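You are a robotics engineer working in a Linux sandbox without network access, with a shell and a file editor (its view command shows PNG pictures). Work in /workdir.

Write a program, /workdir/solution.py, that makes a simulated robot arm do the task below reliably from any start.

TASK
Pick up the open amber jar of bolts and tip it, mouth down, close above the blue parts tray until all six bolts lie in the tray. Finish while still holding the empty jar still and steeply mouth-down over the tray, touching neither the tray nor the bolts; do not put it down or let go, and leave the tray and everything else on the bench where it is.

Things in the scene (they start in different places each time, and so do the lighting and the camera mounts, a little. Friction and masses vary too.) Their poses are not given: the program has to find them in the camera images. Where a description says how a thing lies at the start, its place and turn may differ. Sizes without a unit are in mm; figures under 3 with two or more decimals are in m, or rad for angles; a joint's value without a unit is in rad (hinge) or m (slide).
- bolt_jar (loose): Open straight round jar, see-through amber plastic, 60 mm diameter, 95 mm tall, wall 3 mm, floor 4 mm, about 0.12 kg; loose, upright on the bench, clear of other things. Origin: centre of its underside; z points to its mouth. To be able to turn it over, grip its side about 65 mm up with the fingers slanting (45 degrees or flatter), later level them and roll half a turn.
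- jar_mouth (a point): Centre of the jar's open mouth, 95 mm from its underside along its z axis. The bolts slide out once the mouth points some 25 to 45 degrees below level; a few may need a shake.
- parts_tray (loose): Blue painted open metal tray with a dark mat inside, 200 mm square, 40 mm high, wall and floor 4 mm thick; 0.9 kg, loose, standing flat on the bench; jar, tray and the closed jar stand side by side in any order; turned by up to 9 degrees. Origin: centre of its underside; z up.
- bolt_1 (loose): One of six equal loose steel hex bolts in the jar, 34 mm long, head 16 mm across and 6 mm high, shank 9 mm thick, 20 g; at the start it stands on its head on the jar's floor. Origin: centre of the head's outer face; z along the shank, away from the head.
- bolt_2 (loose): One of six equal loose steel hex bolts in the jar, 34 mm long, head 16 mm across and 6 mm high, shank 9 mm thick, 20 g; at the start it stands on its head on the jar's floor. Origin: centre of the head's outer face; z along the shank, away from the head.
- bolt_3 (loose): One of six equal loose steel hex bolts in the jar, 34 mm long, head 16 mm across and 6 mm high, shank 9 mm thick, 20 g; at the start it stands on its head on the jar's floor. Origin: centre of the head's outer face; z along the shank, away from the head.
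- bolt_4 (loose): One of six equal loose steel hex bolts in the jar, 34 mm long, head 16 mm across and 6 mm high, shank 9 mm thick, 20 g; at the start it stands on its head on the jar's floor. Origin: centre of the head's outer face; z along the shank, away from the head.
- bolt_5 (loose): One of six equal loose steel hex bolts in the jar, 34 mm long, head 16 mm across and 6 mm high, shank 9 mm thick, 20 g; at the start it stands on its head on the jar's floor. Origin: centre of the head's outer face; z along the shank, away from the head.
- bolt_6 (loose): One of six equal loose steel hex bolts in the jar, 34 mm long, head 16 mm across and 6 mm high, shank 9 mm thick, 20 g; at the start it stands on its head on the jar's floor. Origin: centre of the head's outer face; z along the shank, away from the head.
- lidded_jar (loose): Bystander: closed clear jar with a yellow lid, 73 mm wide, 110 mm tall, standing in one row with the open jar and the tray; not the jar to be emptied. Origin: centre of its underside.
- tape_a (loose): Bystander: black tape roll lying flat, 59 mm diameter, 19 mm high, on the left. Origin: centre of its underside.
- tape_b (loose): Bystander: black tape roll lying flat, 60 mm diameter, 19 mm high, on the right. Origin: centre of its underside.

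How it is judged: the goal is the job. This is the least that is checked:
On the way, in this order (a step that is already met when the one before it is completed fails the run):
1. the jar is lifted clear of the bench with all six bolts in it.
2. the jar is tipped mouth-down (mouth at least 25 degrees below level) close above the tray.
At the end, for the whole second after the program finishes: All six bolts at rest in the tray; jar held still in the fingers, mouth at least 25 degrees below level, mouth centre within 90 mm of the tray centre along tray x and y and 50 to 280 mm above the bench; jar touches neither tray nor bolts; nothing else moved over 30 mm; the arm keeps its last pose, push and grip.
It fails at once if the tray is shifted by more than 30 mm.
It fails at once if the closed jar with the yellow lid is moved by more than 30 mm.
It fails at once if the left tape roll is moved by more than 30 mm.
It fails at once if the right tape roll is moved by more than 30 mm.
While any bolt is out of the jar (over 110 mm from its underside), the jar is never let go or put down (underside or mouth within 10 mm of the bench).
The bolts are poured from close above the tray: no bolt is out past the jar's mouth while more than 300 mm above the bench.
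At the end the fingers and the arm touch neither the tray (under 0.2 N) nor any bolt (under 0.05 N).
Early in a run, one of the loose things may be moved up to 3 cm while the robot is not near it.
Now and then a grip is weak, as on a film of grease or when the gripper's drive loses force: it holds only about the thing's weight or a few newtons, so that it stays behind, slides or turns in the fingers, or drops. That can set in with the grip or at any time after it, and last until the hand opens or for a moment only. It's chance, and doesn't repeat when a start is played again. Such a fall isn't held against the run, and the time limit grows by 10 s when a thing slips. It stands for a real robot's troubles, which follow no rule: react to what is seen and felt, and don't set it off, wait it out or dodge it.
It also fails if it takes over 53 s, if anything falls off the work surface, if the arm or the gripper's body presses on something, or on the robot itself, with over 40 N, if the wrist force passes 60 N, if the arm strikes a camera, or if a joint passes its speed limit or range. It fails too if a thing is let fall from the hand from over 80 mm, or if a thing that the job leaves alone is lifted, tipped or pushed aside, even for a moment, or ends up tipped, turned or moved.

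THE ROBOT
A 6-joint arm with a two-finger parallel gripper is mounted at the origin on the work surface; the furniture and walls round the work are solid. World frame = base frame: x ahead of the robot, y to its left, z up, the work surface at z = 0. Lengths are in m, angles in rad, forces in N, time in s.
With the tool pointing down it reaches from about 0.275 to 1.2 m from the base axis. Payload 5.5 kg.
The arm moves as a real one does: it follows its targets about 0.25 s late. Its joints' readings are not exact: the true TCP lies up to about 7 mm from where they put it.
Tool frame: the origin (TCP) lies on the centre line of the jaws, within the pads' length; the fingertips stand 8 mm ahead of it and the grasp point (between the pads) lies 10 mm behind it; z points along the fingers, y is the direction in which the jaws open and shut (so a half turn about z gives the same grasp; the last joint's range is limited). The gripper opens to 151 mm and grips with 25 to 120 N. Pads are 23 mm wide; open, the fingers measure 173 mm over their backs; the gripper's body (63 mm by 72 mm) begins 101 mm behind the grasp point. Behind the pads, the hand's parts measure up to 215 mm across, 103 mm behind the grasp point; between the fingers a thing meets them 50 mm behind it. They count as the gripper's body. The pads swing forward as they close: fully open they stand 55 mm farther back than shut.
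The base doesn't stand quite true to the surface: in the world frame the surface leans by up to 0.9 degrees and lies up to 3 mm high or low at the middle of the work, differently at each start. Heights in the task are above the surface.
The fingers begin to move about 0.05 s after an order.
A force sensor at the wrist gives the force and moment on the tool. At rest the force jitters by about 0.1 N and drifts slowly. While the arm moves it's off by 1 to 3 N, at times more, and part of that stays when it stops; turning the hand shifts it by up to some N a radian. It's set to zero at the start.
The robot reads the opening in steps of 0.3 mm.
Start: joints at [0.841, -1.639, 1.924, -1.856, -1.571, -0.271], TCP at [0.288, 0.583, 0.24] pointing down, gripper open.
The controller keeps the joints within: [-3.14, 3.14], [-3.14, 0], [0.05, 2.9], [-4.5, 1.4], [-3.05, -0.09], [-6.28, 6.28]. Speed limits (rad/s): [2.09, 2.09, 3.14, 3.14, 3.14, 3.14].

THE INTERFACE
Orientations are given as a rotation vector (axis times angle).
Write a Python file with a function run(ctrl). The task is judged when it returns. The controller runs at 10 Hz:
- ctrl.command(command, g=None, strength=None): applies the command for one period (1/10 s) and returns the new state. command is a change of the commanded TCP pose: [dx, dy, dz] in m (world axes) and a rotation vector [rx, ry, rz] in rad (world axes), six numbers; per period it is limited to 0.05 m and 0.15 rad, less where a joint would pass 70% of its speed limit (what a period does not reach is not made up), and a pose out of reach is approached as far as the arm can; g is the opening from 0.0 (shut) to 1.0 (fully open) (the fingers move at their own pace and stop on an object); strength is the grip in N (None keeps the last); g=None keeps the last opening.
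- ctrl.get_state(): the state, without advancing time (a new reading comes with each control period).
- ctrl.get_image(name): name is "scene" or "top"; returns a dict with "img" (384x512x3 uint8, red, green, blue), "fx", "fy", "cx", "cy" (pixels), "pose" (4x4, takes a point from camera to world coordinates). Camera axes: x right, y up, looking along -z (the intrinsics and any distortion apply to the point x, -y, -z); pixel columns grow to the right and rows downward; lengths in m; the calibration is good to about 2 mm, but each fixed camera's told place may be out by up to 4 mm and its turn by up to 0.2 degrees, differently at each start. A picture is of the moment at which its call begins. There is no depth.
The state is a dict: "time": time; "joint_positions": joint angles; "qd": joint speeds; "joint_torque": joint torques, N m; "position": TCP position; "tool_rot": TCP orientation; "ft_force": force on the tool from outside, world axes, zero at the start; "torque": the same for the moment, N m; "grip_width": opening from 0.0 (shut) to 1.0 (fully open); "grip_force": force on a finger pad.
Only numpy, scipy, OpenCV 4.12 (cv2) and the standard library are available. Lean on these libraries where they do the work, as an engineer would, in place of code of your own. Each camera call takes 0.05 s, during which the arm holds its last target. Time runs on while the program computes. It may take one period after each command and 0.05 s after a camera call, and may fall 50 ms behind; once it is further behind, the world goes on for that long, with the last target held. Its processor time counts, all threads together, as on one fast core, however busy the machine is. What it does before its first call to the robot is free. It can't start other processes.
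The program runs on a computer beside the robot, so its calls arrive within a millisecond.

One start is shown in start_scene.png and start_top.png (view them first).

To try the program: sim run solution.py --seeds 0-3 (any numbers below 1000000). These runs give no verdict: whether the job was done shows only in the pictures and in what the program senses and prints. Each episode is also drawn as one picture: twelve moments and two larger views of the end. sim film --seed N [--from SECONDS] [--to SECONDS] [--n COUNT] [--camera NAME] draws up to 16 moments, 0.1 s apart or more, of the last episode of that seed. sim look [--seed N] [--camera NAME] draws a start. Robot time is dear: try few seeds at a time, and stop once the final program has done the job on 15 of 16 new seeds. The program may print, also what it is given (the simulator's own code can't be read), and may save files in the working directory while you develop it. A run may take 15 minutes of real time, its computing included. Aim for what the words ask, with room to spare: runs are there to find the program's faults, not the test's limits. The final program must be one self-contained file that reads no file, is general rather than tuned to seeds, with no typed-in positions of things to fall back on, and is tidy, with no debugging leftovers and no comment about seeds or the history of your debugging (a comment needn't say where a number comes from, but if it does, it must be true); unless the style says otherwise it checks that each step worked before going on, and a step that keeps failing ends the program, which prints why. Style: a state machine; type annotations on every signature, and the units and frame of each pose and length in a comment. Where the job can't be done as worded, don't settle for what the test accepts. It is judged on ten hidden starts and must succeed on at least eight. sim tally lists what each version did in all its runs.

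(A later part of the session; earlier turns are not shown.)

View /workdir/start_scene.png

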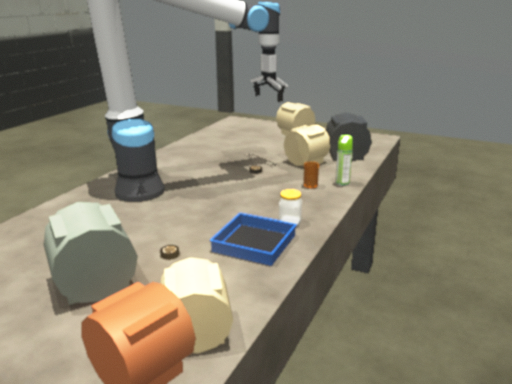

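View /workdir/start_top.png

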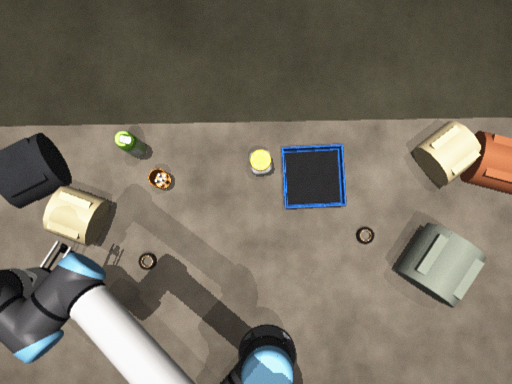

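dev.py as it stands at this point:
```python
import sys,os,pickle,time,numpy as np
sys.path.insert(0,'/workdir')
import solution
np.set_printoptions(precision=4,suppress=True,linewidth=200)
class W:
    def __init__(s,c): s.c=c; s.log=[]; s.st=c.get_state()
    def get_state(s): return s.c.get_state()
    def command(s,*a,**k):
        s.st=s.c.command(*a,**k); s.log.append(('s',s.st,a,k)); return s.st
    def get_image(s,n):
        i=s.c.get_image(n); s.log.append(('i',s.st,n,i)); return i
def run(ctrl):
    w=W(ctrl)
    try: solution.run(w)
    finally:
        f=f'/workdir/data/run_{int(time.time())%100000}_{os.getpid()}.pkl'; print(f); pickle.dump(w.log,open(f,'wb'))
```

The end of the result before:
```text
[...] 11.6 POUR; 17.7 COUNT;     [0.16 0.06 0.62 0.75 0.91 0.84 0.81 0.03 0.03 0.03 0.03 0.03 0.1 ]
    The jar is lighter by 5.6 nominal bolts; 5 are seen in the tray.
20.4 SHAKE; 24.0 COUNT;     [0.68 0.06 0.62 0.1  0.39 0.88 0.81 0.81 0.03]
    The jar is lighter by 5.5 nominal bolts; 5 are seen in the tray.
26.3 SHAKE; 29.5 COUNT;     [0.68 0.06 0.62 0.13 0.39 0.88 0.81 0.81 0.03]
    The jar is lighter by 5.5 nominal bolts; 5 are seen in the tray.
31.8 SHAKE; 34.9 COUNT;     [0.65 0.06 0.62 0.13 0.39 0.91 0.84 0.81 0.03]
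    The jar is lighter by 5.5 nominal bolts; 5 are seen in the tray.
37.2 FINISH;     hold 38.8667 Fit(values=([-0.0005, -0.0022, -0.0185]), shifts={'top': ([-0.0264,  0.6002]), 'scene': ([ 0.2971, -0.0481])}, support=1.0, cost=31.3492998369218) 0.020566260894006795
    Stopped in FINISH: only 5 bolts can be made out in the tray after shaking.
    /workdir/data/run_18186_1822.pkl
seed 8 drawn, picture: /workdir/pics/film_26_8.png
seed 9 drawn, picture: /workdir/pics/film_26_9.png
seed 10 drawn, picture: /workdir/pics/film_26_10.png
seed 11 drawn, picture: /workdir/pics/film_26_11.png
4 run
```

```bash
cd /workdir; python3 - <<'E'
s=open('dev.py').read()
s=s.replace("pickle.dump(w.log,open(f,'wb'))","I=[e for e in w.log if e[0]=='i']; keep={id(e) for k,e in enumerate(w.log) if e[0]=='i' and (k%7<2 or w.log[k-1][0]=='i' or k+1==len(w.log) or w.log[k+1][0]=='i' or abs(e[1]['qd']).max()<.02)}; pickle.dump([e for e in w.log if e[0]=='s' or id(e) in keep],open(f,'wb'))")
open('dev.py','w').write(s)
import pickle,cv2,numpy as np,solution as S
L=[e for e in pickle.load(open('data/run_17745_1819.pkl','rb')) if e[0]=='i']
t=[]
for e in L[2:4]:
    v=S.View(e[3],np.zeros(2)); im=cv2.resize(v.rgb,None,fx=2,fy=2)
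    for b in v.blobs(S.YELLOW): cv2.polylines(im,[b*2],True,(255,0,0))
    t.append(im[100:700,100:1000])
a=cv2.imread('pics/film_26_9.png')[675:,:600,::-1];b=cv2.imread('pics/film_26_11.png')[675:,:600,::-1];c=cv2.imread('pics/film_26_10.png')[675:,:600,::-1]
cv2.imwrite('m.png',np.vstack([np.hstack(t),np.hstack([a,b,c])])[...,::-1])
E
ls -la data/run*; sim film --seed 9 --from 27.9 --to 28.2 --n 1 --camera top;  sim film --seed 11 --from 26.2 --to 26.3 --n 1 --camera top
```

View /workdir/m.png

```text
-rw-r--r-- 1 agent agent 43164282 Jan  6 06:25 data/run_16745_1524.pkl
-rw-r--r-- 1 agent agent 42574774 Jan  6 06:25 data/run_16746_1525.pkl
-rw-r--r-- 1 agent agent 37859298 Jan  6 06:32 data/run_17176_1667.pkl
-rw-r--r-- 1 agent agent 38451746 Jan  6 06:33 data/run_17193_1669.pkl
-rw-r--r-- 1 agent agent 40226738 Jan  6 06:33 data/run_17215_1670.pkl
-rw-r--r-- 1 agent agent 41997026 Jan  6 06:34 data/run_17298_1665.pkl
-rw-r--r-- 1 agent agent 36679694 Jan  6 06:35 data/run_17349_1699.pkl
-rw-r--r-- 1 agent agent 34903526 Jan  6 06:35 data/run_17352_1703.pkl
-rw-r--r-- 1 agent agent 13022538 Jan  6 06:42 data/run_17745_1819.pkl
-rw-r--r-- 1 agent agent 49666510 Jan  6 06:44 data/run_17842_1817.pkl
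-rw-r--r-- 1 agent agent 67108864 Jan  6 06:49 data/run_18186_1822.pkl
-rw-r--r-- 1 agent agent 67108864 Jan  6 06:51 data/run_18269_1818.pkl
picture: /workdir/pics/part_0_9.png
picture: /workdir/pics/part_1_11.png
```

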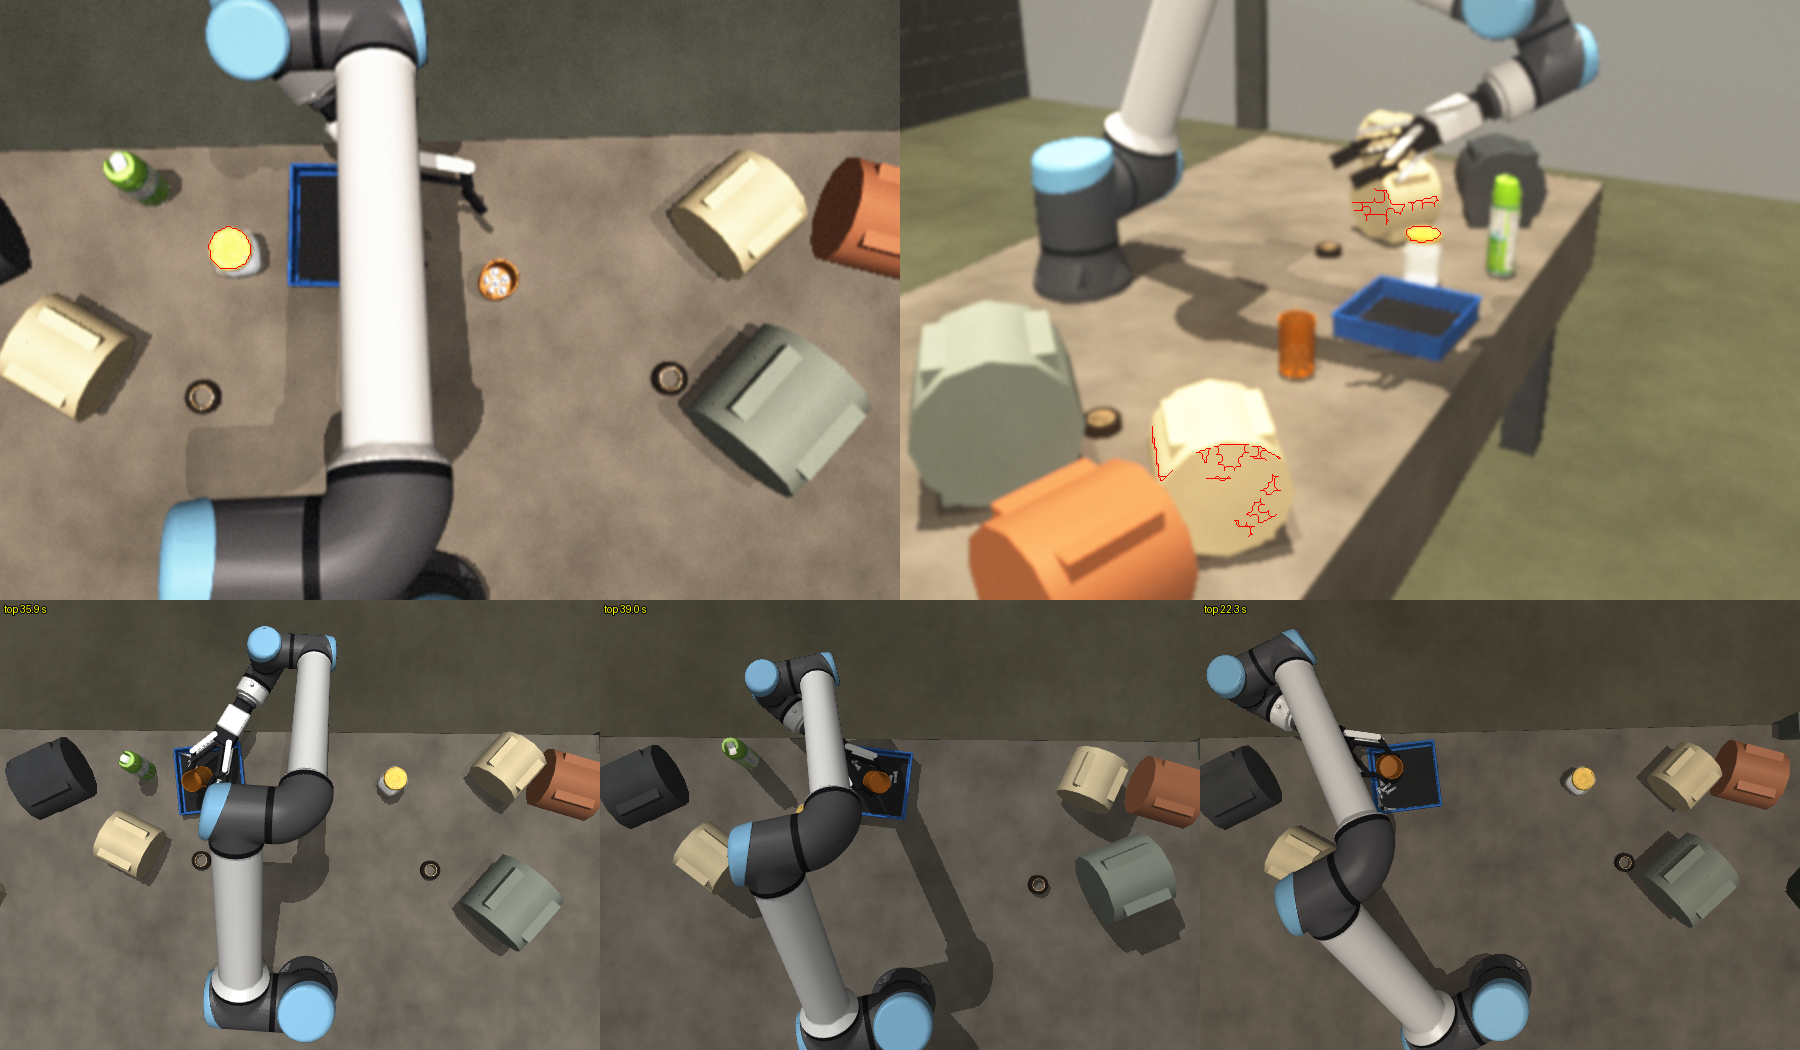

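```bash
cd /workdir; cat > ld.py <<'E'
import pickle
def load(f):
    try: return pickle.load(open(f,'rb'))
    except Exception:
        u=pickle._Unpickler(open(f,'rb'))
        try: u.load()
        except Exception: pass
        out=[]
        for st in u.metastack+[u.stack]:
            for x in st:
                if isinstance(x,list) and x and isinstance(x[0],tuple): out+=x
                elif isinstance(x,tuple) and len(x)==4 and x[0] in('s','i'): out.append(x)
        return out
E
cat > c.py <<'E'
import ld,cv2,numpy as np,solution as S
t=[]
for f,ts in (('data/run_18269_1818.pkl',(18.3,22.9)),('data/run_17842_1817.pkl',(19.4,)),('data/run_18186_1822.pkl',(20.4,26.3))):
    I=[e for e in ld.load(f) if e[0]=='i']
    v={e[2]:S.View(e[3],np.zeros(2)) for e in I[:2]}
    tray=S.search(v,S.BLUE,S.tray_corners,np.array([.05,.05,.3])).values
    for q in ts:
        e=min([e for e in I if e[2]=='top'],key=lambda e:abs(e[1]['time']-q+.01)); V=S.View(e[3],np.zeros(2))
        u,w=V.project(np.r_[tray[:2],0][None])[0].astype(int)
        t.append(cv2.resize(V.rgb[w-40:w+40,u-40:u+40],None,fx=7,fy=7,interpolation=0))
    if '1822' in f:
        e=min([e for e in I if e[2]=='scene'],key=lambda e:abs(e[1]['time']-10.97));V=S.View(e[3],np.zeros(2)); im=V.rgb.copy()
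        for b in V.blobs(S.YELLOW): cv2.polylines(im,[b],True,(255,0,0))
        t.append(cv2.resize(im[100:260,220:380],(560,560)))
cv2.imwrite('m.png',np.vstack([np.hstack(t[:3]),np.hstack(t[3:])])[...,::-1])
E
python3 c.py
```

View /workdir/m.png

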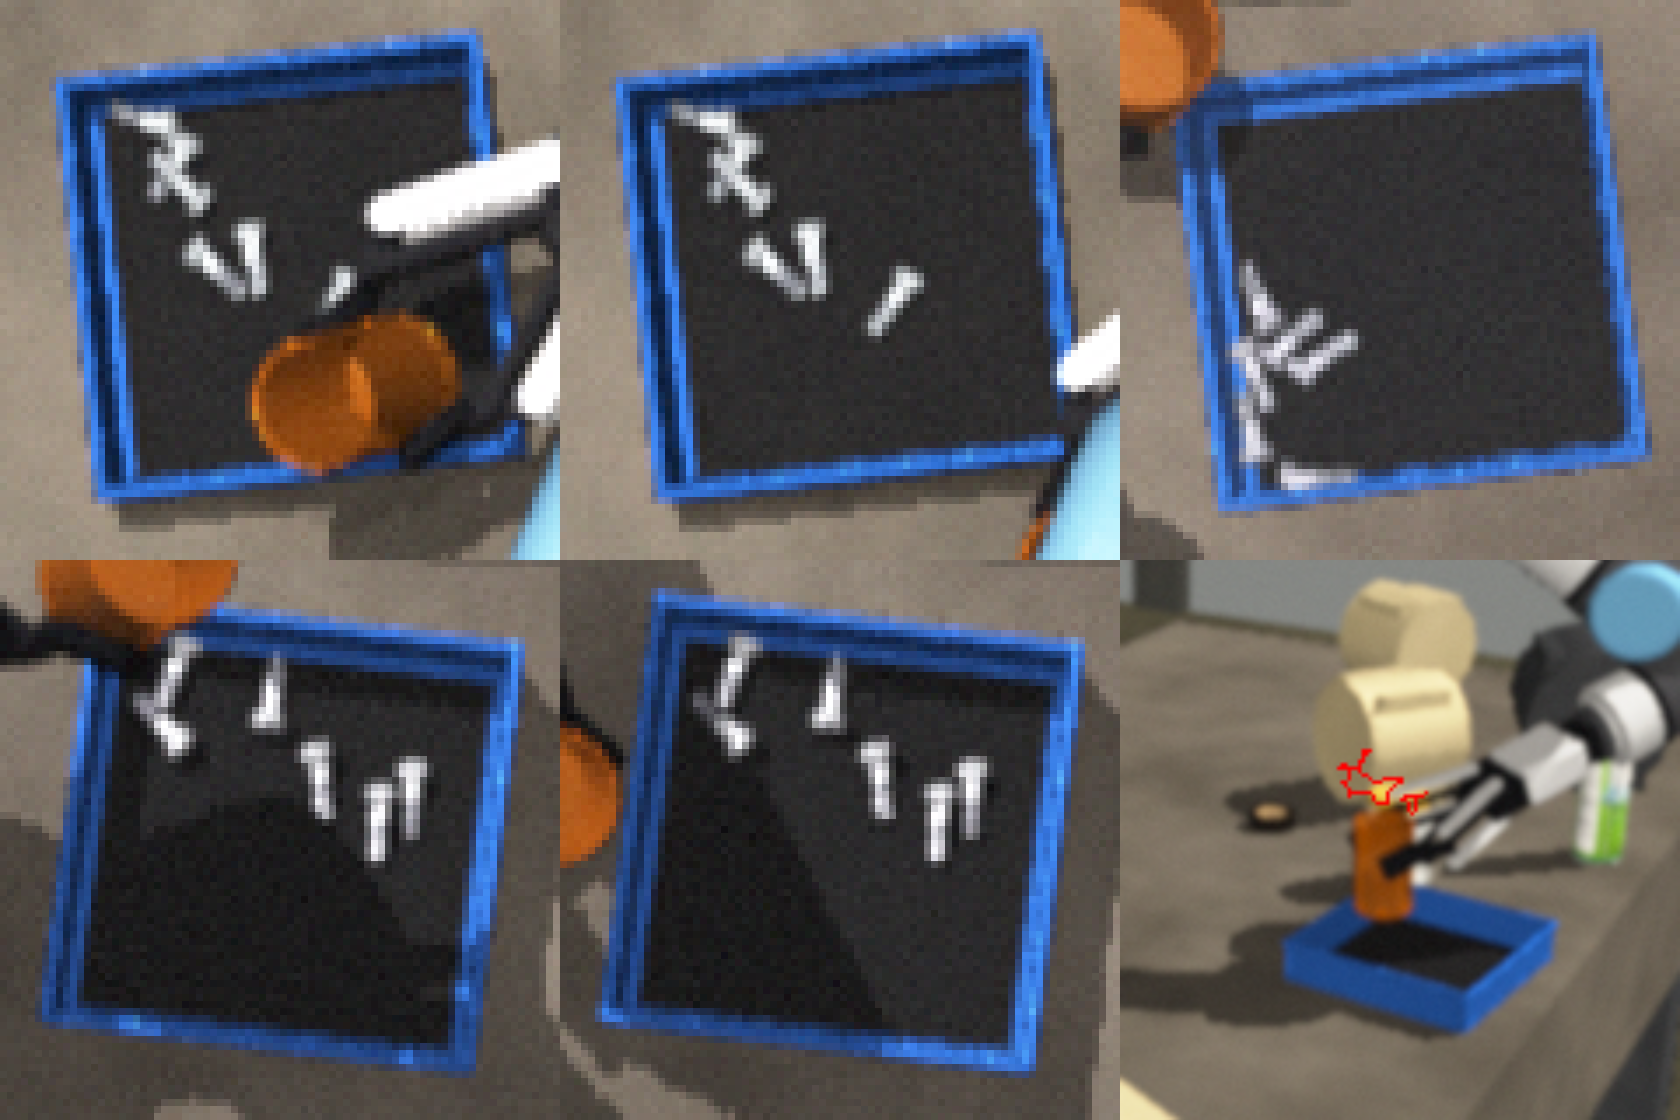

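```bash
cd /workdir; cat > c2.py <<'E'
import ld,cv2,numpy as np,solution as S
D=[]
for f,ts in (('data/run_18269_1818.pkl',(22.9,)),('data/run_17842_1817.pkl',(19.4,)),('data/run_18186_1822.pkl',(20.4,26.3))):
    I=[e for e in ld.load(f) if e[0]=='i']
    v={e[2]:S.View(e[3],np.zeros(2)) for e in I[:2]}
    fit=S.search(v,S.BLUE,S.tray_corners,np.array([.05,.05,.3])); tray=fit.values
    for q in ts:
        e=min([e for e in I if e[2]=='top'],key=lambda e:abs(e[1]['time']-q+.01)); D.append((S.View(e[3],fit.shifts['top']),tray))
for th in (25,35,45):
  for top,tray in D:
    floor = top.region(S.tray_grid(tray, .094, 2), 0.0)
    w=top.rgb[...,0].astype(float); mat=np.median(w[floor>0])
    st=((floor>0)&(w>mat+th)&(top.hsv[...,1]<80)).astype(np.uint8)
    a=cv2.connectedComponentsWithStats(st)[2][1:,4]*top.pixel_size(np.r_[tray[:2],0])**2*1e4
    print(th,mat,a.round(1),a[a>1].sum().round(1))
E
python3 c2.py
```

```text
25 46.0 [12.  10.   4.9  0.4] 26.9
25 51.0 [23.3  3.6] 27.0
25 31.0 [ 9.9  5.3  5.8 11.5] 32.5
25 39.0 [ 8.7  5.1  5.3 10.2] 29.4
35 46.0 [11.6  9.5  4.6  0.4] 25.7
35 51.0 [22.   3.5] 25.5
35 31.0 [ 9.5  5.   5.2 10. ] 29.7
35 39.0 [8.1 4.3 5.1 9.6] 27.1
45 46.0 [10.7  8.7  4.1  0.4] 23.5
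45 51.0 [20.5  3.3] 23.8
45 31.0 [8.9 4.1 4.8 9.4] 27.1
45 39.0 [7.3 3.6 4.2 9.2] 24.3
```

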